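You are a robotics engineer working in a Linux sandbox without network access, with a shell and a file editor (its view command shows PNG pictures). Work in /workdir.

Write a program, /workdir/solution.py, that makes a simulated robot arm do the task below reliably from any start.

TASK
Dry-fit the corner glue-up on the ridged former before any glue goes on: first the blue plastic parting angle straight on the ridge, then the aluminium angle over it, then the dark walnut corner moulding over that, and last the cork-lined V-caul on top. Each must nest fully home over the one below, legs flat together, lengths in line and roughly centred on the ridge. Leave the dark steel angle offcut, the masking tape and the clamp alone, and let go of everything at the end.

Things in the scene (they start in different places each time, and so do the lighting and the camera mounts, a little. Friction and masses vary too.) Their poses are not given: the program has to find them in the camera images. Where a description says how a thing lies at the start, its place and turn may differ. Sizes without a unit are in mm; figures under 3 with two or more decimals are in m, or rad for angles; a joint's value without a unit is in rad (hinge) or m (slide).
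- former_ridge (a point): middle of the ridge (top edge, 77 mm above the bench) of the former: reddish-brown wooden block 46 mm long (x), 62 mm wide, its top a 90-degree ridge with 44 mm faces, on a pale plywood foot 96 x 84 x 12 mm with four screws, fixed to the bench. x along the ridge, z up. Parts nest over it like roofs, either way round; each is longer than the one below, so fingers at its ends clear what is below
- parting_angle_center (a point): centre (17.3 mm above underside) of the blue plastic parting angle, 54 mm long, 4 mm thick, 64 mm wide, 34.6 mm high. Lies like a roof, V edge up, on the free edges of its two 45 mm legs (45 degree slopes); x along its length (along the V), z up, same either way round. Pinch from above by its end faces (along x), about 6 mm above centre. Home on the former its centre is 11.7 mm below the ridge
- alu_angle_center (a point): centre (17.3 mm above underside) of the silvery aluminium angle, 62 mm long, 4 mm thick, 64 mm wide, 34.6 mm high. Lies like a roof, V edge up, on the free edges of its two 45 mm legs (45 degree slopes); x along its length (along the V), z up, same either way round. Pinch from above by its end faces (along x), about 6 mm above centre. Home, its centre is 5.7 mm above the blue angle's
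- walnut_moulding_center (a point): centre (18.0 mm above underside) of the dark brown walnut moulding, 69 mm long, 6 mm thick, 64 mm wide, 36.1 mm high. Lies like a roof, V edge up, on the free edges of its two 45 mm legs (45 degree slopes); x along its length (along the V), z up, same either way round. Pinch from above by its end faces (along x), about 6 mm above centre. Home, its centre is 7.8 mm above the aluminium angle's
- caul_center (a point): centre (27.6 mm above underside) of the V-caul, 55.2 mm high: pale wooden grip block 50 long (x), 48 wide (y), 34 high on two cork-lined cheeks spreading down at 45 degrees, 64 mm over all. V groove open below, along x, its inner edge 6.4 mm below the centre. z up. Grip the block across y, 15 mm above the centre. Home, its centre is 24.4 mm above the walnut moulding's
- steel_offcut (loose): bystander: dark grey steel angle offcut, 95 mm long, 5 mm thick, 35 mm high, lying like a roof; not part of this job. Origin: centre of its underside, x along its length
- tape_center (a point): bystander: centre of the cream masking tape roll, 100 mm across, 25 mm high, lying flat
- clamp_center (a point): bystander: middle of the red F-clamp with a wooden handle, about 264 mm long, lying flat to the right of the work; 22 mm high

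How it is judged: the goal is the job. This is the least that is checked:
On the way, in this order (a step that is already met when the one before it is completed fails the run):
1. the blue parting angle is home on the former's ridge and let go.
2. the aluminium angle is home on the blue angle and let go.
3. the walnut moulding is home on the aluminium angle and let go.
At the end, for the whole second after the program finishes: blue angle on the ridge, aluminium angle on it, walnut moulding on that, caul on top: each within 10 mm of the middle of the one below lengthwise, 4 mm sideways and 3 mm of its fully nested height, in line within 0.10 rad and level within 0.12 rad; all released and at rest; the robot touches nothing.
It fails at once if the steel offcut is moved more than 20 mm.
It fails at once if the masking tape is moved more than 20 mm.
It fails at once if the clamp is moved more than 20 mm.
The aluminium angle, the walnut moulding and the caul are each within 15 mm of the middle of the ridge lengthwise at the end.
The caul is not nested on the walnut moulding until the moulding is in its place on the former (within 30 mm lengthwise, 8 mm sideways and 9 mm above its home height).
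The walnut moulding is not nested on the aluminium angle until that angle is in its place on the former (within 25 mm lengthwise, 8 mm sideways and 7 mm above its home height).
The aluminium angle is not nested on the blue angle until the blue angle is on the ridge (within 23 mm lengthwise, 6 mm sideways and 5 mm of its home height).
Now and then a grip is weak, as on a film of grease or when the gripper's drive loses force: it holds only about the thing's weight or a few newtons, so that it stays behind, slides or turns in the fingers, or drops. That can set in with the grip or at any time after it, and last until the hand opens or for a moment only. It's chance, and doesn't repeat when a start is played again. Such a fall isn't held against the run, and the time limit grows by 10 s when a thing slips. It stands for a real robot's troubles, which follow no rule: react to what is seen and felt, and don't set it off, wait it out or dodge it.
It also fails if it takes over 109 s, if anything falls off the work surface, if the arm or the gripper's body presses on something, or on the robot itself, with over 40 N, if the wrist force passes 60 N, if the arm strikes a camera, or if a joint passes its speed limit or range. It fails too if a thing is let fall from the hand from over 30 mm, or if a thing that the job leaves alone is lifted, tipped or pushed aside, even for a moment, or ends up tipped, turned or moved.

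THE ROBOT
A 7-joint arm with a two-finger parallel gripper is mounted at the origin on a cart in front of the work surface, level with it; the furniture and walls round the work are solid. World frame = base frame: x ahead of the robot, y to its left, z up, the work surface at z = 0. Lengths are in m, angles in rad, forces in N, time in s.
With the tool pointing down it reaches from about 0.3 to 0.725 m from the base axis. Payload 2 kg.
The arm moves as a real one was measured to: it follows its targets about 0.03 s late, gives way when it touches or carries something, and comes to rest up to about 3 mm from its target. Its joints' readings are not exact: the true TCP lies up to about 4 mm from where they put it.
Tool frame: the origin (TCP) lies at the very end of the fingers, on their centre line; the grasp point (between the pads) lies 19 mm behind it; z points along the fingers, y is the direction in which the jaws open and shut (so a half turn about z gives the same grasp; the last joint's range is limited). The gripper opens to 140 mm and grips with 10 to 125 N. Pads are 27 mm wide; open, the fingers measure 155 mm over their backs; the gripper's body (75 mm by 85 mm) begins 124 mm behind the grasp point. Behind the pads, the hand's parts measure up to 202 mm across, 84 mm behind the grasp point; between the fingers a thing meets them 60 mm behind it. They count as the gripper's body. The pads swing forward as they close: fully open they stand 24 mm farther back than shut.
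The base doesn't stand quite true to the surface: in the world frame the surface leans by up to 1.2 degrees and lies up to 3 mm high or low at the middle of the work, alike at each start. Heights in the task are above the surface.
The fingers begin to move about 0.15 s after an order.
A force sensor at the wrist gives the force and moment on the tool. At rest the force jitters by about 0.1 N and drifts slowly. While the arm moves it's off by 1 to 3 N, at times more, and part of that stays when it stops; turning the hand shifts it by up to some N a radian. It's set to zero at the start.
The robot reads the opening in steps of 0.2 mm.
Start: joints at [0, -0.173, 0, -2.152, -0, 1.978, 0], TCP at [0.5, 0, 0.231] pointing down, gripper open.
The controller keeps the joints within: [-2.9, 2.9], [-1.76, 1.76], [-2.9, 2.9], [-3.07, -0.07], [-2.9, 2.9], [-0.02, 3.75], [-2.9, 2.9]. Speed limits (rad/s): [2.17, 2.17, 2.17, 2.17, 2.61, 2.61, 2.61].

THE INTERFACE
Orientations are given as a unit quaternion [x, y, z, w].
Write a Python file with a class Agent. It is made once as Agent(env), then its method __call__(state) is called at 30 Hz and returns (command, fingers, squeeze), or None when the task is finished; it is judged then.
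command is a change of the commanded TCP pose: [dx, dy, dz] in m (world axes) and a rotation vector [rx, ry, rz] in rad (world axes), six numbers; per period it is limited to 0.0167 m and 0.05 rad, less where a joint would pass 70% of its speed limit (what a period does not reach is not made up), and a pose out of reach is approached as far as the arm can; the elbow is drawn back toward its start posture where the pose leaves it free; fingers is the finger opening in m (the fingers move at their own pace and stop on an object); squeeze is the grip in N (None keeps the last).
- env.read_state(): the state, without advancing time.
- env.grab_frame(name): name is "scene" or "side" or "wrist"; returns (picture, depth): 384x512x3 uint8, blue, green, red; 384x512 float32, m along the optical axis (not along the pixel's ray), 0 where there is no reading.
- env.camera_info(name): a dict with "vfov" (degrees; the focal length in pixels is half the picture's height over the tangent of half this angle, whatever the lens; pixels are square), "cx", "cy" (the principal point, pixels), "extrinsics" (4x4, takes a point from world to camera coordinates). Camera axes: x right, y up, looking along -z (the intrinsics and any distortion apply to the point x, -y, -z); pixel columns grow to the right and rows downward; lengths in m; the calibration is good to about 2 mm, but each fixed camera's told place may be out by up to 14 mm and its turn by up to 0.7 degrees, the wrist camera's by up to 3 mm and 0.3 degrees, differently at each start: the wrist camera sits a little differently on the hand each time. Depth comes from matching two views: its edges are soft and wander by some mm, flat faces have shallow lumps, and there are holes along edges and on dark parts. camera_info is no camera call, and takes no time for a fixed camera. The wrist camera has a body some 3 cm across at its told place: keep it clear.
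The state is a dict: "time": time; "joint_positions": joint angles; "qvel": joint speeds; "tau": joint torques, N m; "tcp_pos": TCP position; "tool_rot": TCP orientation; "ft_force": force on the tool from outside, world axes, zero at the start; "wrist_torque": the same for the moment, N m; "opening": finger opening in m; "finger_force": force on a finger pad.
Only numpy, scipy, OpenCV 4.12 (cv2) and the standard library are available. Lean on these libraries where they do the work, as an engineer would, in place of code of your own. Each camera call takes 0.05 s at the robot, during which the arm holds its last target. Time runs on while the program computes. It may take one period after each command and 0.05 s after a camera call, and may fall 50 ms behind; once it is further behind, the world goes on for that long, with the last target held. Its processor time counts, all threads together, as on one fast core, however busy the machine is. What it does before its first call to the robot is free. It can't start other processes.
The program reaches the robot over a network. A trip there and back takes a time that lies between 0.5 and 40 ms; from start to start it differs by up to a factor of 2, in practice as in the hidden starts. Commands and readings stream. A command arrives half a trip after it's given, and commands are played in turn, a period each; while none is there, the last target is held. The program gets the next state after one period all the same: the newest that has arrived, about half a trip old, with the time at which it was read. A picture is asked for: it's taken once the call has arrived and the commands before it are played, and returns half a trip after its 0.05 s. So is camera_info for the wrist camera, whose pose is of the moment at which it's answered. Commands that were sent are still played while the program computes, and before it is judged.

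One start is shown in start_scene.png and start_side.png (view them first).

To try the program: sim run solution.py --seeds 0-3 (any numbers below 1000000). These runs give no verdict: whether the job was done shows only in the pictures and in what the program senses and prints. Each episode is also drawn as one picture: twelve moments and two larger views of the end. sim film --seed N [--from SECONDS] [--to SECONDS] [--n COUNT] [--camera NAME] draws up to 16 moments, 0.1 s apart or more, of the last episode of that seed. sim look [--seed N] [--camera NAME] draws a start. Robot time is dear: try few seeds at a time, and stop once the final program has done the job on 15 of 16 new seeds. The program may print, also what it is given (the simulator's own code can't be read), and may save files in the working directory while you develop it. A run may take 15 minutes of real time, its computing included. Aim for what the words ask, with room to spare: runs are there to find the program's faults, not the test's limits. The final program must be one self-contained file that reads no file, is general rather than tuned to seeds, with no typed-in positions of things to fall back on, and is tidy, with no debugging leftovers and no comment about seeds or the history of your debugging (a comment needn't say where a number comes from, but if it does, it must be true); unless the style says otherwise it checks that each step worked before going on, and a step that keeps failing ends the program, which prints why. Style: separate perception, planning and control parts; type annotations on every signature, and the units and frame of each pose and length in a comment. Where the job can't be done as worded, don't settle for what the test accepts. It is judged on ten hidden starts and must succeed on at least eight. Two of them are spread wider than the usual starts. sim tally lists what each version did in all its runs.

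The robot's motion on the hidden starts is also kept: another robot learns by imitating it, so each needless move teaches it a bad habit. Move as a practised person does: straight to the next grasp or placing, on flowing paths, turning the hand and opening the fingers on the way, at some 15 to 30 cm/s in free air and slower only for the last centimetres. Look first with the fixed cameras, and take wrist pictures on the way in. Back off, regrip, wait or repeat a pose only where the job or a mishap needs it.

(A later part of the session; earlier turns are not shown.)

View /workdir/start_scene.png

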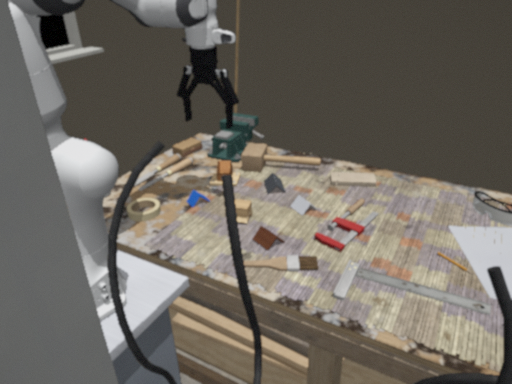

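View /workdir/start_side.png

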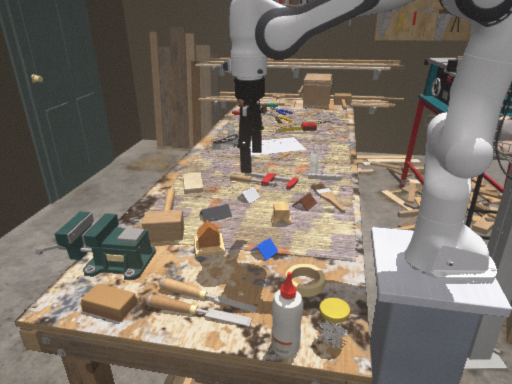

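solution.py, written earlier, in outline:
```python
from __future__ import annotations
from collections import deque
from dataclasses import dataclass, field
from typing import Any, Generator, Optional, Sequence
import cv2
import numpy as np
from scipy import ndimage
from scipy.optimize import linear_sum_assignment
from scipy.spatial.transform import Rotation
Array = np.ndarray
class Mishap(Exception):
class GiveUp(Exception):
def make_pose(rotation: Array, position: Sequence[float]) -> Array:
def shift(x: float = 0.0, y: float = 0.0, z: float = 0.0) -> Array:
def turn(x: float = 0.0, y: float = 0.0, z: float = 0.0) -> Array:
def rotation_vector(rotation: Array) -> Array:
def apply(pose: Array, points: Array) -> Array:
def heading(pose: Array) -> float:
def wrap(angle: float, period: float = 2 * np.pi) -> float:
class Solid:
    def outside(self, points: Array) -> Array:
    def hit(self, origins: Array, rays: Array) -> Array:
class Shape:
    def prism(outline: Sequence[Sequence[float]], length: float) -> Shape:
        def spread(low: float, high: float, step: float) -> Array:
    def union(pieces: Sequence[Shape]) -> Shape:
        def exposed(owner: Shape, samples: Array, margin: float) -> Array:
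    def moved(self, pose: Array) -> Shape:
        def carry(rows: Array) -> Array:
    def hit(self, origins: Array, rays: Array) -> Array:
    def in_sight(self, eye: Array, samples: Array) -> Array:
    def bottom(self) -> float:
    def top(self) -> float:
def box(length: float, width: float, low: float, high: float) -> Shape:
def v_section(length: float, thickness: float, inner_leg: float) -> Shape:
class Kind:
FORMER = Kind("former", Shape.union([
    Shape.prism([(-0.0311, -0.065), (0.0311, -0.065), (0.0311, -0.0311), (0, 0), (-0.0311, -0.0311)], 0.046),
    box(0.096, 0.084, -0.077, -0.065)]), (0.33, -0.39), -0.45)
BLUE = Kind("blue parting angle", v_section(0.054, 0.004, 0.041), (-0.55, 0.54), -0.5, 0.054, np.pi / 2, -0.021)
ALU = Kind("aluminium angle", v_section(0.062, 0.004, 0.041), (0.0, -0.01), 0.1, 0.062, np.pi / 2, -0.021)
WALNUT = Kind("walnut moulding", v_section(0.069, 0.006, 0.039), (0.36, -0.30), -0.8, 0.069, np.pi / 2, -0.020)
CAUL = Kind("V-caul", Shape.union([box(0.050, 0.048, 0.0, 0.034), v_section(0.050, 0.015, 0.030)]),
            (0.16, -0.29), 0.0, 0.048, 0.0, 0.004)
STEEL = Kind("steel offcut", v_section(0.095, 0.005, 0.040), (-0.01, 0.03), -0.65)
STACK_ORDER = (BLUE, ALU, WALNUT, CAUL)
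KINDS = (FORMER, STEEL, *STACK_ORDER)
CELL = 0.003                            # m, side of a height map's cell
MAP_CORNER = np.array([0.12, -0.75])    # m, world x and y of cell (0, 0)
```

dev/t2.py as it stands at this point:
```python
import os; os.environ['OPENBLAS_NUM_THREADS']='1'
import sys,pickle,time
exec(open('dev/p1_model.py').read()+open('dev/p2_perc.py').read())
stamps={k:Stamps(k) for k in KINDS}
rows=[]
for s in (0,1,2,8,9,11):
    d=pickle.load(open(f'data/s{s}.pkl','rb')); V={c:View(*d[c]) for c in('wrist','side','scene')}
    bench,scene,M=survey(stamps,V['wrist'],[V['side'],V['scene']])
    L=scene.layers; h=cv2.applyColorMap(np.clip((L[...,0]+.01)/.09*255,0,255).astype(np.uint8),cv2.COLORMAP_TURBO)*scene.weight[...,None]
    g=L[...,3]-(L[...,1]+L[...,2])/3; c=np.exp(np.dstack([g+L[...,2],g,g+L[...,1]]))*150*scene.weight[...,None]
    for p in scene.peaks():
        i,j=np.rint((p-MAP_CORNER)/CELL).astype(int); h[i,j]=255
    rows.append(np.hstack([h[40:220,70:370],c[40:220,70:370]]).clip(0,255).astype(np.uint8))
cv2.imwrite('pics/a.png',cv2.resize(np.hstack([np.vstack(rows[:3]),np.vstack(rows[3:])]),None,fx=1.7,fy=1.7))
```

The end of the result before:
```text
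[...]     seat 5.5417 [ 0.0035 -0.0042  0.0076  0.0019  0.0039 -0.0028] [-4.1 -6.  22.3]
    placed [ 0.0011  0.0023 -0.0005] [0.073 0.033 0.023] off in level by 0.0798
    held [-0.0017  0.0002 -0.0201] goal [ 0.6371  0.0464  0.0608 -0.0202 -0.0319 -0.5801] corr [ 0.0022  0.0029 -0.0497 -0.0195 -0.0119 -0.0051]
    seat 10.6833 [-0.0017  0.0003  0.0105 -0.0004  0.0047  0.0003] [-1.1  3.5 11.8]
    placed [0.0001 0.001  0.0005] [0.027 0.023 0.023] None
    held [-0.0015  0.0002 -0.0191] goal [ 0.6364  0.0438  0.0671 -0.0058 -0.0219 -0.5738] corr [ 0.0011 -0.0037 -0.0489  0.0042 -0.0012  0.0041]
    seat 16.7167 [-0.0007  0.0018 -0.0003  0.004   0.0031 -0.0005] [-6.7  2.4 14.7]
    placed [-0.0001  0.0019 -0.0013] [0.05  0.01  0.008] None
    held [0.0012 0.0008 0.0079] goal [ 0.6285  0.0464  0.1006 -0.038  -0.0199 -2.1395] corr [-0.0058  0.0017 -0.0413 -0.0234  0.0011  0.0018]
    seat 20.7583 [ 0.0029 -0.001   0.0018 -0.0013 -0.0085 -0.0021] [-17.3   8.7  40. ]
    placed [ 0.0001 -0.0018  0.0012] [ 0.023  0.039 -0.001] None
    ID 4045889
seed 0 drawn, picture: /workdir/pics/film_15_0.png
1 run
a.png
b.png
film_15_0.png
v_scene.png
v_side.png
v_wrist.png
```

View /workdir/pics/film_15_0.png

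```bash
cd /workdir; cat > dev/show.py <<'E'
import sys,pickle
sys.path.insert(0,'.')
from solution import *
np.set_printoptions(suppress=True,linewidth=200)
L=pickle.load(open(f'data/run{sys.argv[1]}.pkl','rb'))
sel=list(map(int,sys.argv[2:]))
ims=[]
for i,p in enumerate(L['pics']):
    if p['n']!='wrist' or (sel and i not in sel): continue
    v=View(p['im'],p['dp'],p['info']); fs=[f for f in L['fits'] if f[0]==i]
    print(i,[round(p[k]['time'],3) for k in('st0','st1','st2')],((p['st1']['tcp_pos']-p['st0']['tcp_pos'])*1e3).round(1),((p['st2']['tcp_pos']-p['st1']['tcp_pos'])*1e3).round(1))
    if not fs: continue
    K=3 if sel else 2
    im=cv2.resize(v.colour,None,fx=K,fy=K,interpolation=cv2.INTER_CUBIC); best={}
    for f in fs:
        F=Fit(*f[3:7])
        if i>3: print('    ',f[1],np.round(f[4:7],2),f[3][:3,3].round(4),rotation_vector(f[3][:3,:3]@turn(z=-heading(f[3]))[:3,:3]).round(3)[:2],round(heading(f[3]),3))
        if f[1] not in best or F.merit()>best[f[1]][0].merit(): best[f[1]]=(F,f)
    for F,f in best.values():
        sh=Shape([Solid(*x) for x in f[8]],None,f[7]); e=sh.in_sight(apply(np.linalg.inv(F.pose),v.pose[:3,3]),sh.edges)
        for q in v.project(apply(F.pose,e[:,:3]))[0]: cv2.circle(im,tuple(np.rint((q+.5)*K-.5).astype(int).tolist()),1,(255,0,255) if f[1]=='stack' else (0,255,0) if F.sound else (0,0,255),-1)
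    im=im[80*K:330*K,130*K:380*K].copy(); cv2.putText(im,str(i),(5,25),0,1,(0,255,255),2); ims.append(im)
n=3 if sel else 4
while len(ims)%n: ims.append(ims[0]*0)
cv2.imwrite('pics/a.png',np.vstack([np.hstack(ims[i:i+n]) for i in range(0,len(ims),n)]))
E
python3 dev/show.py 0
cat > dev/ticks.py <<'E'
import sys,pickle
sys.path.insert(0,'.')
from solution import *
np.set_printoptions(suppress=True,linewidth=220,formatter={'float':lambda x:f'{x:6.1f}'})
L=pickle.load(open(f'data/run{sys.argv[1]}.pkl','rb'))
for t in L['ticks']:
    if float(sys.argv[2])<=t['time']<=float(sys.argv[3]):
        w=waypoint_of(make_pose(Rotation.from_quat(t['tool_rot']).as_matrix(),t['tcp_pos']),t['target'][5])
        print(f"{t['time']:.2f}",t['target'][:3]*1e3,'err',(w-t['target'])*1e3,'trim',t['trim'][:3]*1e3,'F',t['ft_force'],f"{t['fingers']*1e3:.0f} {t['opening']*1e3:.1f} {t['finger_force']:.0f} {t['cpu']*1e3:.0f}")
E
python3 dev/ticks.py 0 1.8 6.3
```

View /workdir/pics/a.png

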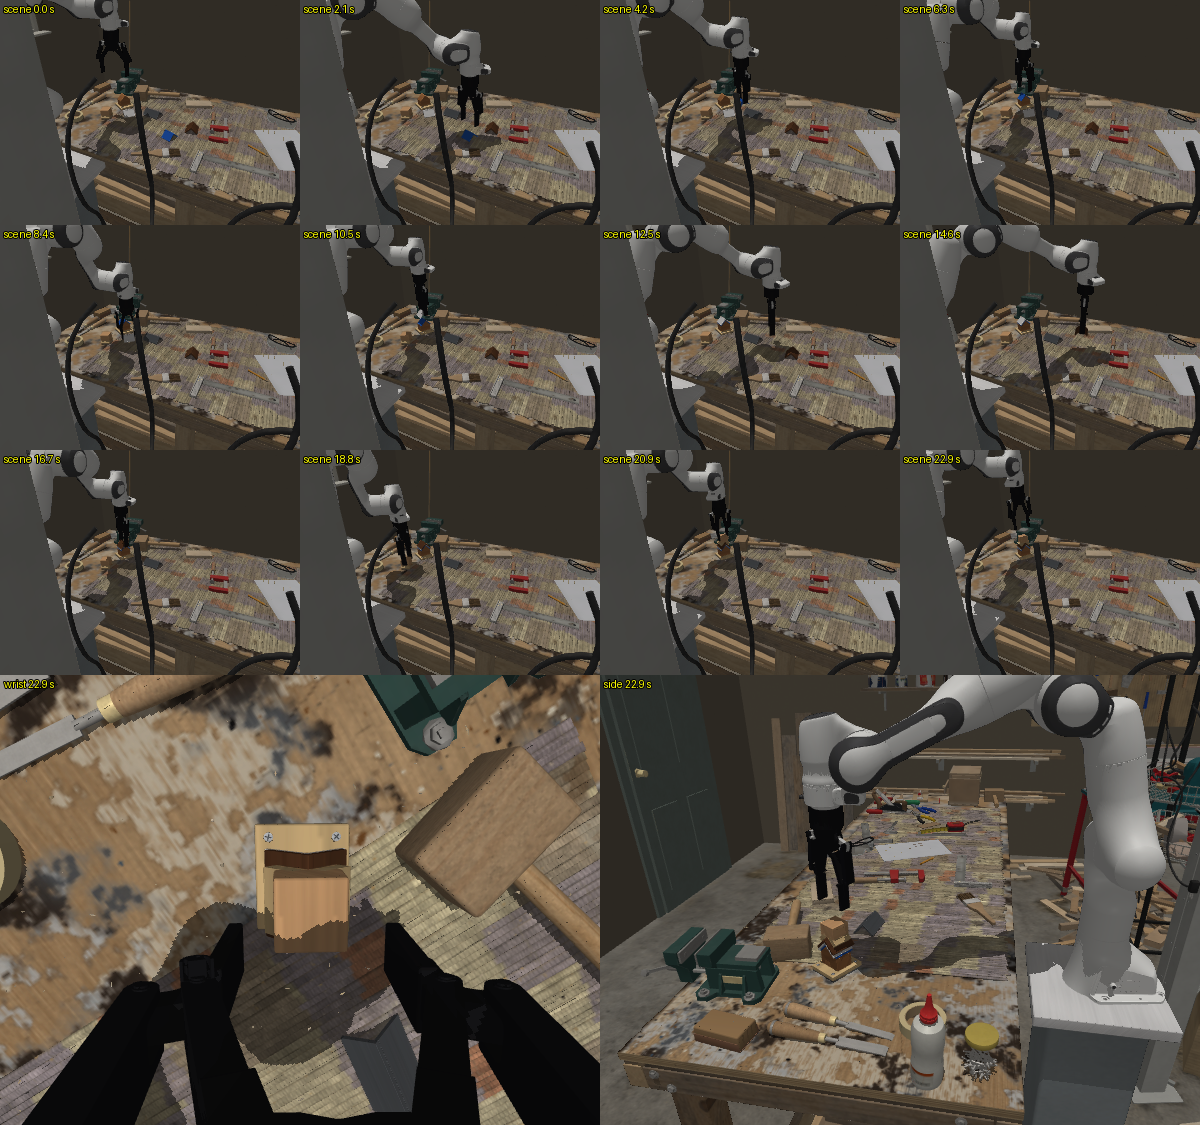

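```text
0 [0.0, 0.05, 0.058] [-0.  0. -0.] [ 0. -0.  0.]
3 [0.167, 0.217, 0.225] [0. 0. 0.] [-0. -0. -0.]
4 [2.125, 2.175, 2.183] [1.2 3.  0.5] [0.2 0.5 0.1]
     blue parting angle [0.99 1.   1.  ] [ 0.4398 -0.3349  0.0293] [0.007 0.027] -1.925
5 [5.117, 5.167, 5.175] [ 0.4 -3.5  0.3] [ 0.  -0.5  0. ]
     blue parting angle [1. 1. 1.] [0.6317 0.0474 0.1182] [-0.036 -0.069] -2.176
     former [0.17 0.74 0.67] [0.637  0.0482 0.0747] [-0.001 -0.021] 0.986
     former [0.18 1.   0.96] [0.6339 0.0425 0.0748] [-0.001 -0.02 ] 0.996
6 [5.775, 5.825, 5.833] [-1.2  1.2 -1.2] [-0.1  0.1 -0.1]
     blue parting angle [0.99 1.   1.  ] [0.6326 0.0447 0.0743] [0.01  0.059] 1.02
7 [7.633, 7.683, 7.692] [-0.1 -0.2 -0.2] [-0.  0. -0.]
     aluminium angle [1. 1. 1.] [ 0.5484 -0.0346  0.0265] [0.001 0.003] 2.305
8 [10.258, 10.308, 10.317] [ 0.7 -0.2  0.8] [ 0.1 -0.   0.1]
     aluminium angle [0.98 0.99 1.  ] [0.6321 0.0423 0.1303] [ 0.007 -0.008] -2.138
     stack [0.18 0.98 0.95] [0.6344 0.0465 0.0752] [-0.01  -0.021] 0.993
9 [10.917, 10.967, 10.967] [-0.5  0.   1. ] [0. 0. 0.]
     aluminium angle [0.99 0.98 1.  ] [0.6341 0.0482 0.0812] [-0.015  0.014] 1.016
10 [13.1, 13.158, 13.158] [ 2.2  3.7 -0. ] [0. 0. 0.]
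     walnut moulding [0.99 0.93 0.64] [ 0.5483 -0.4147  0.0271] [0.024 0.005] 0.182
     walnut moulding [0.99 1.   1.  ] [ 0.5421 -0.4158  0.0271] [0.023 0.009] 0.18
     walnut moulding [0.75 0.27 0.57] [ 0.5467 -0.4142  0.0288] [-0.155  0.038] 1.746
11 [16.225, 16.283, 16.283] [ 0.6 -4.2  0.2] [0. 0. 0.]
     walnut moulding [0.99 0.99 1.  ] [0.6324 0.0459 0.1352] [-0.021 -0.019] -2.159
     stack [0.16 1.   0.97] [0.6341 0.0433 0.0749] [-0.015 -0.021] 1.0
12 [16.95, 17.008, 17.008] [-0.5 -0.  -0.7] [0. 0. 0.]
     walnut moulding [0.99 0.99 1.  ] [0.6329 0.0454 0.0849] [0.003 0.026] 1.008
13 [18.175, 18.233, 18.233] [ 1.9 -0.2  2.7] [0. 0. 0.]
     V-caul [0.85 1.   0.94] [0.4765 0.062  0.0188] [-0.096  0.003] 1.817
     V-caul [0.85 1.   0.94] [0.4765 0.0619 0.0188] [-0.097  0.002] 1.817
     V-caul [0.92 0.92 0.67] [0.4769 0.062  0.0188] [-0.072  0.018] -2.902
14 [20.3, 20.358, 20.358] [-0.7  0.  -0.3] [0. 0. 0.]
     V-caul [0.92 1.   1.  ] [0.6316 0.045  0.1328] [ 0.026 -0.015] -2.141
     stack [0.31 0.99 0.9 ] [0.6271 0.0447 0.0729] [ 0.007 -0.023] 0.996
15 [20.992, 21.05, 21.05] [0. 0. 0.] [0. 0. 0.]
     V-caul [0.92 0.99 0.96] [0.6288 0.0446 0.0939] [-0.014  0.018] 0.995
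1.82 [ 439.5 -309.6   84.9] err [   2.2   14.8    4.8   -0.7   -1.4   22.9] trim [   2.4    0.7    0.5] F [  -0.1    0.2   -1.2] 80 80.0 0 1
1.86 [ 438.2 -316.7   82.0] err [   2.1   12.9    3.5   -0.8   -1.6   21.4] trim [   2.6    0.7    0.6] F [   0.7   -1.3   -1.7] 80 80.0 0 0
1.89 [ 437.0 -322.5   79.9] err [   1.9   10.3    2.3   -0.9   -1.7   19.3] trim [   2.7    0.7    0.7] F [   0.9   -0.8   -1.1] 80 80.0 0 0
1.93 [ 436.2 -326.9   78.3] err [   1.6    7.1    1.4   -0.7   -1.6   17.0] trim [   2.8    0.8    0.8] F [   0.8   -1.2   -1.3] 80 80.0 0 0
1.96 [ 435.6 -330.0   77.3] err [   1.3    3.7    0.7   -0.4   -1.4   14.7] trim [   2.9    0.8    1.0] F [   0.3   -2.8   -1.3] 80 80.0 0 0
1.99 [ 435.2 -331.8   76.7] err [   1.1    0.6    0.2   -0.1   -1.4   12.6] trim [   3.0    1.0    1.2] F [  -0.2   -2.1   -1.0] 80 80.0 0 0
2.02 [ 435.1 -332.6   76.5] err [   1.2   -2.0    0.0   -0.3   -1.9   10.9] trim [   3.0    1.2    1.4] F [  -0.1   -2.3   -1.3] 80 80.0 0 0
2.06 [ 435.0 -332.8   76.4] err [   1.5   -3.6    0.1   -0.7   -2.6    9.8] trim [   2.8    1.7    1.5] F [  -0.3   -2.5   -0.7] 80 80.0 0 0
2.09 [ 435.0 -332.9   76.4] err [   2.0   -3.5    0.4   -0.5   -3.0   10.1] trim [   2.6    2.3    1.5] F [  -0.4   -1.9   -0.4] 80 80.0 0 0
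2.12 [ 435.1 -332.9   76.3] err [   2.6   -2.1    0.9    0.1   -3.4   10.7] trim [   2.2    2.7    1.4] F [  -0.6   -0.9   -0.3] 80 80.0 0 17
2.22 [ 435.4 -333.0   75.4] err [   4.1    2.9    2.4    0.8   -5.4    7.0] trim [   1.5    2.3    1.2] F [   0.1    0.8    0.2] 80 80.0 0 0
2.25 [ 436.2 -333.4   73.3] err [   3.4    4.0    4.5   -3.2   -9.7   -0.4] trim [   0.9    1.8    1.1] F [   0.5    1.3    0.6] 80 80.0 0 0
2.28 [ 437.3 -333.9   69.8] err [   1.8    4.8    7.5   -8.1  -14.1   -8.9] trim [   0.5    1.2    1.1] F [   0.2    1.6    1.2] 80 80.0 0 0
2.32 [ 438.3 -334.3   65.1] err [  -0.6    5.0   10.8  -11.4  -15.7  -11.6] trim [   0.3    0.8    1.1] F [  -0.7    2.1    2.5] 80 80.0 0 0
2.35 [ 439.0 -334.6   59.9] err [  -2.7    4.5   13.7  -11.5  -12.8   -7.4] trim [   0.3    0.4    1.1] F [  -1.2    1.3    1.8] 80 80.0 0 0
2.38 [ 439.2 -334.7   54.5] err [  -3.8    3.3   15.3   -7.8   -7.1   -1.8] trim [   0.5    0.0    1.1] F [  -1.8    0.4    1.8] 80 80.0 0 0
2.42 [ 439.2 -334.7   49.2] err [  -3.5    1.6   15.5   -3.0   -1.8    1.2] trim [   0.9   -0.2    1.1] F [  -0.1   -0.3    2.2] 80 80.0 0 1
2.45 [ 439.2 -334.7   43.9] err [  -2.5   -0.0   14.5    0.9    2.0    0.7] trim [   1.2   -0.1    1.1] F [  -0.0   -0.4    1.0] 80 80.0 0 1
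2.48 [ 439.2 -334.7   38.5] err [  -1.3   -1.4   12.7    2.4    4.0   -0.7] trim [   1.4    0.1    1.1] F [   0.2   -2.0   -0.1] 80 80.0 0 0
2.52 [ 439.2 -334.7   33.2] err [  -0.0   -2.2   10.8    1.8    4.5   -1.0] trim [   1.4    0.4    1.1] F [   0.2   -1.9   -0.7] 80 80.0 0 0
2.55 [ 439.2 -334.7   27.9] err [   0.9   -2.2    9.2    0.5    4.2   -0.3] trim [   1.3    0.7    1.2] F [   0.7   -1.1   -1.1] 80 80.0 0 0
2.58 [ 439.2 -334.7   22.5] err [   1.4   -1.3    8.2   -0.7    3.5    0.6] trim [   1.1    0.9    1.2] F [   0.7   -0.5   -1.1] 80 80.0 0 0
2.62 [ 439.2 -334.7   17.4] err [   1.5    0.0    7.9   -1.2    2.4    1.2] trim [   0.9    0.9    1.2] F [   0.6    0.2   -1.3] 80 80.0 0 0
2.65 [ 439.2 -334.7   13.2] err [   1.2    1.3    7.4   -1.3    1.2    1.0] trim [   0.7    0.7    1.3] F [   0.7    0.8   -0.9] 80 80.0 0 0
2.68 [ 439.2 -334.7   10.3] err [   0.7    2.2    6.3   -1.2    0.1    0.5] trim [   0.6    0.4    1.3] F [  -0.1    1.2   -1.2] 42 80.0 0 0
2.72 [ 439.2 -334.7    8.8] err [   0.1    2.3    4.3   -1.2   -0.9    0.2] trim [   0.6    0.1    1.4] F [  -0.0    2.0   -1.7] 42 80.0 0 0
2.75 [ 439.2 -334.7    8.4] err [  -0.4    1.7    2.0   -1.4   -1.5    0.0] trim [   0.6   -0.2    1.5] F [  -0.2    1.3   -1.9] 42 80.0 0 0
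2.78 [ 439.2 -334.7    8.3] err [  -0.7    0.7    0.0   -1.7   -1.9   -0.3] trim [   0.7   -0.3    1.7] F [   0.2    0.4   -2.4] 42 80.0 0 0
2.82 [ 439.2 -334.7    8.3] err [  -0.9   -0.4   -0.9   -1.8   -2.2   -0.7] trim [   0.7   -0.3    1.7] F [  -0.2   -0.3   -1.8] 42 80.0 0 0
2.85 [ 439.2 -334.7    8.3] err [  -0.7   -1.3   -0.9   -1.8   -3.0   -1.1] trim [   0.7   -0.3    1.7] F [  -0.3   -1.0   -1.3] 42 77.6 0 0
2.88 [ 439.2 -334.7    8.3] err [   0.1   -2.0   -0.1   -2.2   -4.9   -1.3] trim [   0.7   -0.3    1.7] F [  -0.2   -1.0   -0.5] 42 70.0 0 1
2.92 [ 439.2 -334.7    8.3] err [   1.0   -2.3    0.8   -2.4   -6.5   -1.2] trim [   0.7   -0.3    1.7] F [   0.7   -0.5   -0.1] 42 61.8 0 0
2.95 [ 439.2 -334.7    8.3] err [   1.7   -2.0    1.5   -1.9   -7.4   -0.6] trim [   0.7   -0.3    1.7] F [   0.8    0.8    2.0] 42 53.6 5 0
2.98 [ 439.2 -334.7    8.3] err [   2.2   -1.5    2.2   -1.0   -7.7    0.2] trim [   0.7   -0.3    1.7] F [   0.2   -0.1    0.6] 42 51.8 41 1
3.02 [ 439.2 -334.7    8.4] err [   2.3   -0.8    2.4    0.1   -7.5    0.9] trim [   0.7   -0.3    1.7] F [  -0.1   -0.1    0.5] 42 51.8 41 0
3.05 [ 439.2 -334.7    8.9] err [   2.3   -0.2    1.8    1.1   -7.2    1.3] trim [   0.4   -0.3    1.4] F [   0.6    0.1   -0.5] 42 51.8 41 0
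3.08 [ 439.2 -334.7   10.3] err [   2.2    0.1    0.2    1.7   -6.8    1.4] trim [   0.1   -0.3    1.1] F [   0.7    0.7   -0.4] 42 51.8 41 0
3.12 [ 439.2 -334.7   12.8] err [   1.9   -0.0   -2.4    1.6   -6.3    1.2] trim [  -0.2   -0.3    1.1] F [   0.5    0.5   -0.6] 42 51.8 41 0
3.15 [ 439.2 -334.7   16.6] err [   1.5   -0.4   -6.0    0.9   -5.5    0.9] trim [  -0.4   -0.2    1.0] F [   0.5   -0.1   -1.9] 42 51.8 41 0
3.18 [ 439.2 -334.7   21.9] err [   1.1   -0.8  -10.4   -0.1   -4.5    0.6] trim [  -0.6   -0.1    1.0] F [   0.1   -0.4   -2.8] 42 51.8 41 0
3.22 [ 439.2 -334.7   28.5] err [   0.7   -1.2  -14.8   -0.9   -3.6    0.6] trim [  -0.7    0.1    1.0] F [  -0.3   -0.7   -3.1] 42 51.8 41 0
3.25 [ 439.5 -334.2   36.4] err [   0.4   -1.9  -18.6   -1.6   -3.2    0.8] trim [  -0.8    0.3    1.0] F [  -0.1   -0.5   -3.6] 42 52.5 31 0
3.28 [ 440.1 -333.0   45.1] err [   0.1   -3.1  -21.1   -2.1   -3.2    1.4] trim [  -0.9    0.5    1.0] F [   0.1   -0.6   -4.2] 42 53.6 9 0
3.32 [ 441.2 -330.8   54.3] err [  -0.4   -5.0  -22.1   -2.3   -3.8    2.3] trim [  -1.1    0.5    1.0] F [   0.6   -2.2   -3.8] 42 53.8 4 0
3.35 [ 443.0 -327.4   63.6] err [  -1.2   -7.4  -21.2   -2.0   -4.4    3.4] trim [  -1.3    0.5    1.0] F [  -0.5   -2.6   -2.5] 42 53.9 2 0
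3.38 [ 445.4 -322.7   72.6] err [  -2.5  -10.2  -18.8   -1.1   -5.0    4.6] trim [  -1.4    0.5    1.0] F [  -0.4   -2.0   -2.1] 42 51.4 46 0
3.42 [ 448.4 -316.8   80.8] err [  -4.2  -13.1  -15.3    0.1   -5.0    5.8] trim [  -1.4    0.5    0.9] F [  -1.9   -2.7    0.5] 42 51.4 46 0
3.45 [ 452.0 -309.8   88.0] err [  -6.0  -15.5  -11.0    1.5   -4.4    7.2] trim [  -1.5    0.5    0.9] F [  -1.5   -2.7    2.3] 42 51.4 46 1
3.48 [ 456.0 -302.1   93.8] err [  -7.5  -17.1   -6.4    2.7   -3.4    8.6] trim [  -1.5    0.5    0.9] F [  -1.3   -1.8    1.7] 42 51.4 46 0
3.52 [ 460.2 -293.9   98.2] err [  -8.5  -17.6   -2.2    3.7   -1.9   10.0] trim [  -1.5    0.5    0.8] F [  -0.7   -2.0    2.0] 42 51.4 46 0
3.55 [ 464.5 -285.6  101.2] err [  -8.7  -16.9    1.3    4.2   -0.2   11.3] trim [  -1.6    0.5    0.7] F [  -0.6   -2.8    2.2] 42 51.4 46 0
3.58 [ 468.7 -277.3  103.0] err [  -8.3  -15.3    3.8    4.2    1.6   12.5] trim [  -1.6    0.5    0.5] F [  -0.6   -0.9    2.9] 42 51.4 46 0
3.62 [ 473.0 -268.9  103.8] err [  -7.4  -13.5    5.1    3.8    3.4   13.5] trim [  -1.6    0.4    0.1] F [  -0.4   -0.2    1.4] 42 51.4 46 0
3.65 [ 477.3 -260.6  104.0] err [  -6.6  -11.9    5.2    3.2    5.3   14.3] trim [  -1.7    0.4   -0.5] F [   0.4    0.6    1.5] 42 51.4 46 1
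3.68 [ 481.5 -252.3  104.0] err [  -6.5  -10.7    4.0    3.2    7.8   14.6] trim [  -1.7    0.4   -1.2] F [   1.2    0.8    1.1] 42 51.4 46 0
3.72 [ 485.8 -244.0  104.0] err [  -6.9  -10.1    2.1    3.3    9.8   14.5] trim [  -1.8    0.3   -1.5] F [   0.5    0.7   -0.2] 42 51.4 46 0
3.75 [ 490.1 -235.7  104.0] err [  -7.5  -10.3   -0.1    3.1   10.3   14.2] trim [  -1.8    0.3   -1.5] F [   0.4    0.9   -1.4] 42 51.4 46 0
3.78 [ 494.3 -227.4  104.0] err [  -8.1  -11.2   -1.9    2.4    9.3   13.8] trim [  -1.9    0.3   -1.2] F [   0.3   -0.2   -0.8] 42 51.4 46 0
3.82 [ 498.6 -219.1  104.0] err [  -8.6  -12.4   -3.0    1.5    7.6   13.6] trim [  -1.9    0.3   -0.8] F [   0.6   -0.2   -1.6] 42 51.4 46 0
3.85 [ 502.9 -210.8  104.0] err [  -8.7  -13.5   -3.3    0.8    5.7   13.5] trim [  -1.9    0.2   -0.3] F [   0.2   -0.9   -1.3] 42 51.4 46 0
3.88 [ 507.1 -202.5  104.0] err [  -8.8  -14.3   -3.0    0.3    4.3   13.6] trim [  -2.0    0.2    0.2] F [   0.7   -1.2   -1.3] 42 51.4 46 0
3.92 [ 511.4 -194.2  104.0] err [  -8.7  -14.5   -2.2    0.1    3.3   13.8] trim [  -2.0    0.2    0.5] F [  -0.1   -0.6   -1.9] 42 51.4 46 0
3.95 [ 515.7 -185.9  104.0] err [  -8.5  -14.4   -1.2   -0.1    2.0   14.2] trim [  -2.0    0.2    0.7] F [  -0.2   -0.1   -0.9] 42 51.4 46 0
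3.98 [ 519.9 -177.6  104.0] err [  -8.1  -13.9   -0.1   -0.4    0.6   14.6] trim [  -2.1    0.1    0.7] F [  -0.8   -0.1    0.8] 42 51.4 46 0
4.02 [ 524.2 -169.3  104.0] err [  -8.0  -13.2    0.8   -0.5   -0.3   14.9] trim [  -2.1    0.1    0.6] F [   0.0    1.0    0.5] 42 51.4 46 0
4.05 [ 528.5 -161.0  104.0] err [  -8.2  -12.6    1.5   -0.4   -0.3   15.1] trim [  -2.1    0.1    0.4] F [   0.5    0.1    0.3] 42 51.4 46 0
4.08 [ 532.7 -152.7  104.0] err [  -8.8  -12.1    1.8   -0.3    0.3   15.2] trim [  -2.2    0.1    0.1] F [   0.4   -0.7    0.5] 42 51.4 46 0
4.12 [ 537.0 -144.4  104.0] err [  -9.4  -11.9    1.7   -0.1    1.2   15.2] trim [  -2.2    0.0   -0.2] F [   0.4   -0.6    0.4] 42 51.4 46 0
4.15 [ 541.3 -136.1  104.0] err [  -9.9  -12.0    1.3   -0.0    2.1   15.1] trim [  -2.2    0.0   -0.4] F [   0.1   -0.5   -0.3] 42 51.4 46 0
4.18 [ 545.5 -127.8  104.0] err [ -10.2  -12.3    0.6    0.2    3.1   15.0] trim [  -2.2   -0.0   -0.4] F [   0.1   -1.3   -0.2] 42 51.4 46 1
4.22 [ 549.8 -119.5  104.0] err [ -10.4  -12.7   -0.0    0.5    4.0   14.9] trim [  -2.3   -0.1   -0.4] F [   0.3   -1.1    0.2] 42 51.4 46 0
4.25 [ 554.1 -111.2  104.0] err [ -10.5  -13.0   -0.6    0.7    4.6   14.9] trim [  -2.3   -0.1   -0.3] F [   0.2   -1.2   -0.1] 42 51.4 46 0
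4.28 [ 558.3 -102.9  104.0] err [ -10.3  -13.3   -1.0    0.8    4.6   14.9] trim [  -2.3   -0.1   -0.2] F [   0.0   -0.4   -0.9] 42 51.4 46 0
4.32 [ 562.6  -94.6  104.0] err [ -10.1  -13.4   -1.0    0.8    4.1   15.0] trim [  -2.3   -0.1   -0.0] F [   0.1   -0.3   -0.8] 42 51.4 46 0
4.35 [ 566.8  -86.3  104.0] err [  -9.8  -13.4   -0.8    0.6    3.0   15.1] trim [  -2.3   -0.2    0.1] F [   0.3   -1.2   -1.7] 42 51.4 46 1
4.38 [ 571.1  -78.0  104.0] err [  -9.5  -13.4   -0.5    0.4    1.7   15.3] trim [  -2.4   -0.2    0.2] F [  -1.2    0.5   -0.7] 42 51.4 46 0
4.42 [ 575.4  -69.7  104.0] err [  -9.5  -13.2   -0.1    0.2    0.9   15.4] trim [  -2.4   -0.2    0.2] F [  -0.8    0.3   -0.1] 42 51.4 46 0
4.45 [ 579.6  -61.4  104.0] err [  -9.7  -13.0    0.3    0.1    0.7   15.5] trim [  -2.4   -0.2    0.1] F [   0.6    0.5   -0.9] 42 51.4 46 1
4.48 [ 583.9  -53.1  104.0] err [ -10.0  -12.9    0.5    0.2    1.3   15.5] trim [  -2.4   -0.3    0.0] F [  -0.3    0.6   -0.6] 42 51.4 46 1
4.52 [ 588.2  -44.8  104.0] err [ -10.4  -12.9    0.6    0.3    2.0   15.5] trim [  -2.5   -0.3   -0.1] F [   0.0    0.1   -0.7] 42 51.4 46 0
4.55 [ 592.4  -36.5  104.0] err [ -10.6  -12.9    0.5    0.3    2.5   15.5] trim [  -2.5   -0.3   -0.1] F [   0.7    1.0   -1.0] 42 51.4 46 0
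4.58 [ 596.7  -28.2  104.0] err [ -10.6  -13.0    0.3    0.4    2.8   15.4] trim [  -2.5   -0.3   -0.2] F [   0.3   -0.4   -0.4] 42 51.4 46 0
4.62 [ 601.0  -19.9  104.0] err [ -10.6  -13.2    0.0    0.5    2.9   15.4] trim [  -2.5   -0.4   -0.2] F [  -0.0   -0.6   -0.4] 42 51.4 46 1
4.65 [ 605.2  -11.6  104.0] err [ -10.5  -13.4   -0.3    0.6    2.9   15.4] trim [  -2.5   -0.4   -0.1] F [   0.7   -0.4   -0.9] 42 51.4 46 0
4.68 [ 609.5   -3.3  104.0] err [ -10.4  -13.5   -0.5    0.7    2.9   15.4] trim [  -2.5   -0.4   -0.1] F [  -0.3   -2.0    0.0] 42 51.4 46 0
4.72 [ 613.8    5.0  104.0] err [ -10.4  -13.6   -0.7    0.7    2.9   15.4] trim [  -2.6   -0.4    0.0] F [  -0.2   -0.9   -0.4] 42 51.4 46 0
4.75 [ 618.0   13.3  104.0] err [ -10.5  -13.6   -0.7    0.7    2.9   15.5] trim [  -2.6   -0.5    0.1] F [  -0.3   -1.4   -0.0] 42 51.4 46 0
4.78 [ 622.1   21.2  104.0] err [ -10.4  -13.2   -0.6    0.7    2.8   15.3] trim [  -2.6   -0.5    0.2] F [  -0.4   -0.8   -0.8] 42 51.4 46 0
4.82 [ 625.8   28.4  104.0] err [  -9.9  -12.1   -0.4    0.6    2.7   14.8] trim [  -2.6   -0.5    0.3] F [   0.4   -0.3   -0.9] 42 51.4 46 0
4.85 [ 629.0   34.7  104.0] err [  -9.1  -10.3   -0.1    0.5    2.5   13.9] trim [  -2.6   -0.5    0.3] F [   0.5   -0.5   -0.7] 42 51.4 46 0
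4.88 [ 631.6   39.8  104.0] err [  -7.9   -7.7    0.1    0.3    2.4   12.9] trim [  -2.7   -0.6    0.3] F [   1.0    0.3    0.4] 42 51.4 46 0
4.92 [ 633.6   43.6  104.0] err [  -6.5   -4.7    0.2   -0.0    2.5   11.7] trim [  -2.7   -0.6    0.3] F [   1.3    1.7    0.2] 42 51.4 46 1
4.95 [ 634.9   46.1  104.0] err [  -5.1   -1.6    0.1   -0.5    2.8   10.4] trim [  -2.7   -0.7    0.2] F [   1.3    2.3   -0.2] 42 51.4 46 0
4.98 [ 635.6   47.6  104.0] err [  -3.7    1.1   -0.1   -0.8    3.2    8.9] trim [  -2.7   -0.9    0.2] F [   1.7    2.3    0.1] 42 51.4 46 0
5.02 [ 636.0   48.2  104.0] err [  -2.6    3.0   -0.3   -1.0    3.7    7.4] trim [  -2.7   -1.2    0.3] F [   1.3    2.3   -0.7] 42 51.4 46 1
5.05 [ 636.0   48.4  104.0] err [  -1.9    3.8   -0.5   -1.1    3.9    5.9] trim [  -2.6   -1.8    0.4] F [   1.0    2.4   -0.5] 42 51.4 46 0
5.08 [ 636.0   48.4  104.0] err [  -1.6    3.1   -0.6   -1.4    3.9    4.4] trim [  -2.4   -2.4    0.5] F [   0.8    1.9   -0.9] 42 51.4 46 0
5.12 [ 636.0   48.3  103.8] err [  -1.5    1.1   -0.4   -2.7    3.2    1.3] trim [  -2.2   -2.5    0.6] F [  -0.5    0.7   -0.7] 42 51.4 46 23
5.21 [ 636.1   47.9  103.0] err [  -1.0   -3.9    0.9   -6.4   -0.9   -2.7] trim [  -2.1   -1.9    0.6] F [   0.1   -1.7   -0.3] 42 51.4 46 0
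5.24 [ 636.1   47.0  100.9] err [  -1.0   -3.6    3.0  -10.6   -8.2   -5.6] trim [  -1.9   -1.3    0.6] F [   0.5   -1.4    0.0] 42 51.4 46 0
5.28 [ 636.2   45.6   97.4] err [  -1.6   -2.0    6.1  -15.5  -17.1   -8.7] trim [  -1.7   -0.9    0.6] F [  -0.3   -1.0    0.7] 42 51.4 46 0
5.31 [ 636.3   44.1   92.7] err [  -2.9    0.3    9.6  -19.1  -23.5  -10.2] trim [  -1.3   -0.7    0.6] F [  -0.4    0.1    0.9] 42 51.4 46 0
5.34 [ 636.3   42.8   87.4] err [  -4.5    2.4   12.6  -19.5  -23.7   -9.3] trim [  -0.7   -0.6    0.6] F [  -1.8    1.7    2.4] 42 51.4 46 1
5.38 [ 636.4   42.0   82.1] err [  -5.7    3.4   14.2  -16.3  -17.4   -6.6] trim [   0.2   -0.6    0.6] F [  -2.1    2.3    2.4] 42 51.4 46 0
5.41 [ 636.4   41.7   76.8] err [  -5.5    2.8   14.4  -11.0   -7.8   -3.8] trim [   1.0   -0.7    0.6] F [  -2.0    2.2    0.9] 42 51.4 46 0
5.44 [ 636.4   41.7   71.9] err [  -3.7    0.9   13.0   -5.7    0.4   -2.7] trim [   1.5   -0.6    0.6] F [  -0.4    0.2    1.5] 42 51.4 46 0
5.47 [ 636.4   41.7   67.9] err [  -1.0   -1.7   10.0   -2.6    4.8   -3.4] trim [   1.7   -0.3    0.7] F [   1.3   -1.2    0.3] 42 51.4 46 0
5.51 [ 636.4   41.7   65.1] err [   1.5   -4.0    5.5   -1.3    5.9   -4.3] trim [   1.4    0.3    0.7] F [   1.0   -3.7    4.4] 42 51.5 49 0
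5.54 [ 636.4   41.7   65.1] err [   3.5   -4.2    2.6    1.9    3.9   -2.8] trim [   1.4    0.3    0.7] F [  -4.1   -6.0   22.3] 80 51.5 70 0
5.58 [ 636.4   41.7   65.1] err [   3.9   -4.6    3.3    1.5    2.5   -2.4] trim [   1.4    0.3    0.7] F [   2.2   -5.2    6.7] 80 51.5 51 1
5.61 [ 636.4   41.7   65.1] err [   4.2   -4.5    4.2    0.0   -0.7   -1.9] trim [   1.4    0.3    0.7] F [   1.2   -3.5    2.8] 80 51.5 48 1
5.64 [ 636.4   41.7   65.1] err [   4.1   -3.9    4.2   -1.4   -3.2   -0.6] trim [   1.4    0.3    0.7] F [   1.5   -4.6    2.3] 80 51.5 50 0
5.67 [ 636.4   41.7   65.1] err [   4.2   -3.6    3.9   -3.7   -5.7   -0.1] trim [   1.4    0.3    0.7] F [   1.2   -4.2    5.9] 80 51.5 51 0
5.71 [ 636.4   41.7   65.1] err [   4.0   -3.0    3.5   -4.1   -6.5   -0.5] trim [   1.4    0.3    0.7] F [   1.9   -0.6    1.1] 80 53.8 7 0
5.74 [ 636.4   41.7   65.1] err [   2.9   -1.4    2.6   -2.7   -4.6    0.2] trim [   1.4    0.3    0.7] F [   0.7   -0.8    1.0] 80 61.3 0 0
5.78 [ 636.4   41.7   65.2] err [   1.7    0.0    1.3   -1.9   -2.0    1.3] trim [   1.4    0.3    0.7] F [  -0.2    0.3   -0.2] 88 69.7 0 15
5.87 [ 636.4   41.7   66.0] err [   0.5    1.2   -0.8   -2.1    0.3    1.5] trim [   1.4    0.1    0.7] F [   0.2    0.7   -0.5] 88 80.0 0 1
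5.90 [ 636.4   41.7   68.0] err [   1.0    0.7   -2.6   -2.3   -0.8    0.6] trim [   1.2    0.0    0.7] F [  -0.0   -0.0   -0.2] 88 80.0 0 0
5.93 [ 636.3   41.6   71.4] err [   1.7    0.1   -5.5   -2.4   -1.9   -2.4] trim [   1.0    0.0    0.7] F [   0.5    0.2   -0.8] 88 80.0 0 0
5.97 [ 636.0   41.3   76.1] err [   2.7   -0.3   -9.1   -2.3   -3.6   -7.8] trim [   0.6    0.1    0.6] F [   1.0   -0.5   -1.0] 88 80.0 0 0
6.00 [ 635.4   40.8   81.6] err [   3.7   -0.4  -12.5   -2.1   -4.9  -13.9] trim [   0.3    0.3    0.6] F [   1.3    0.1   -1.9] 88 82.3 0 0
6.03 [ 634.5   40.0   87.3] err [   4.6    0.0  -14.7   -1.9   -5.0  -20.8] trim [  -0.1    0.5    0.6] F [   1.0   -0.3   -2.7] 88 87.3 0 0
6.07 [ 633.3   38.9   92.3] err [   5.2    1.0  -14.7   -1.7   -4.3  -28.7] trim [  -0.3    0.6    0.6] F [   0.9    0.5   -2.3] 88 87.9 0 0
6.10 [ 631.7   37.4   96.3] err [   5.7    2.2  -12.2   -1.7   -3.2  -37.2] trim [  -0.4    0.7    0.6] F [   1.2    0.9   -1.2] 88 88.1 0 1
6.13 [ 629.7   35.6   98.9] err [   6.2    3.5   -7.6   -1.8   -2.3  -45.5] trim [  -0.4    0.7    0.6] F [  -0.2    0.3   -0.3] 88 88.1 0 0
6.17 [ 627.4   33.5  100.1] err [   6.7    4.6   -1.8   -1.8   -1.3  -53.0] trim [  -0.5    0.8    0.5] F [   0.2    0.4    2.3] 88 88.1 0 0
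6.20 [ 624.9   31.2  100.5] err [   7.0    5.4    3.7   -1.6   -0.1  -59.2] trim [  -0.5    0.8    0.1] F [   0.7    0.8    3.8] 88 88.1 0 0
6.23 [ 622.2   28.7  100.5] err [   7.0    5.9    7.3   -0.8    1.3  -63.8] trim [  -0.5    0.8   -1.0] F [  -0.3    0.3    4.4] 88 88.1 0 1
6.27 [ 619.4   26.2  100.5] err [   6.6    6.0    8.3    0.4    3.5  -66.4] trim [  -0.4    0.8   -2.3] F [  -0.4    0.1    4.2] 88 88.1 0 0
6.30 [ 616.6   23.6  100.5] err [   5.7    5.7    6.6    1.9    6.8  -67.3] trim [  -0.4    0.9   -3.3] F [  -1.0   -0.6    3.3] 88 88.1 0 0
```

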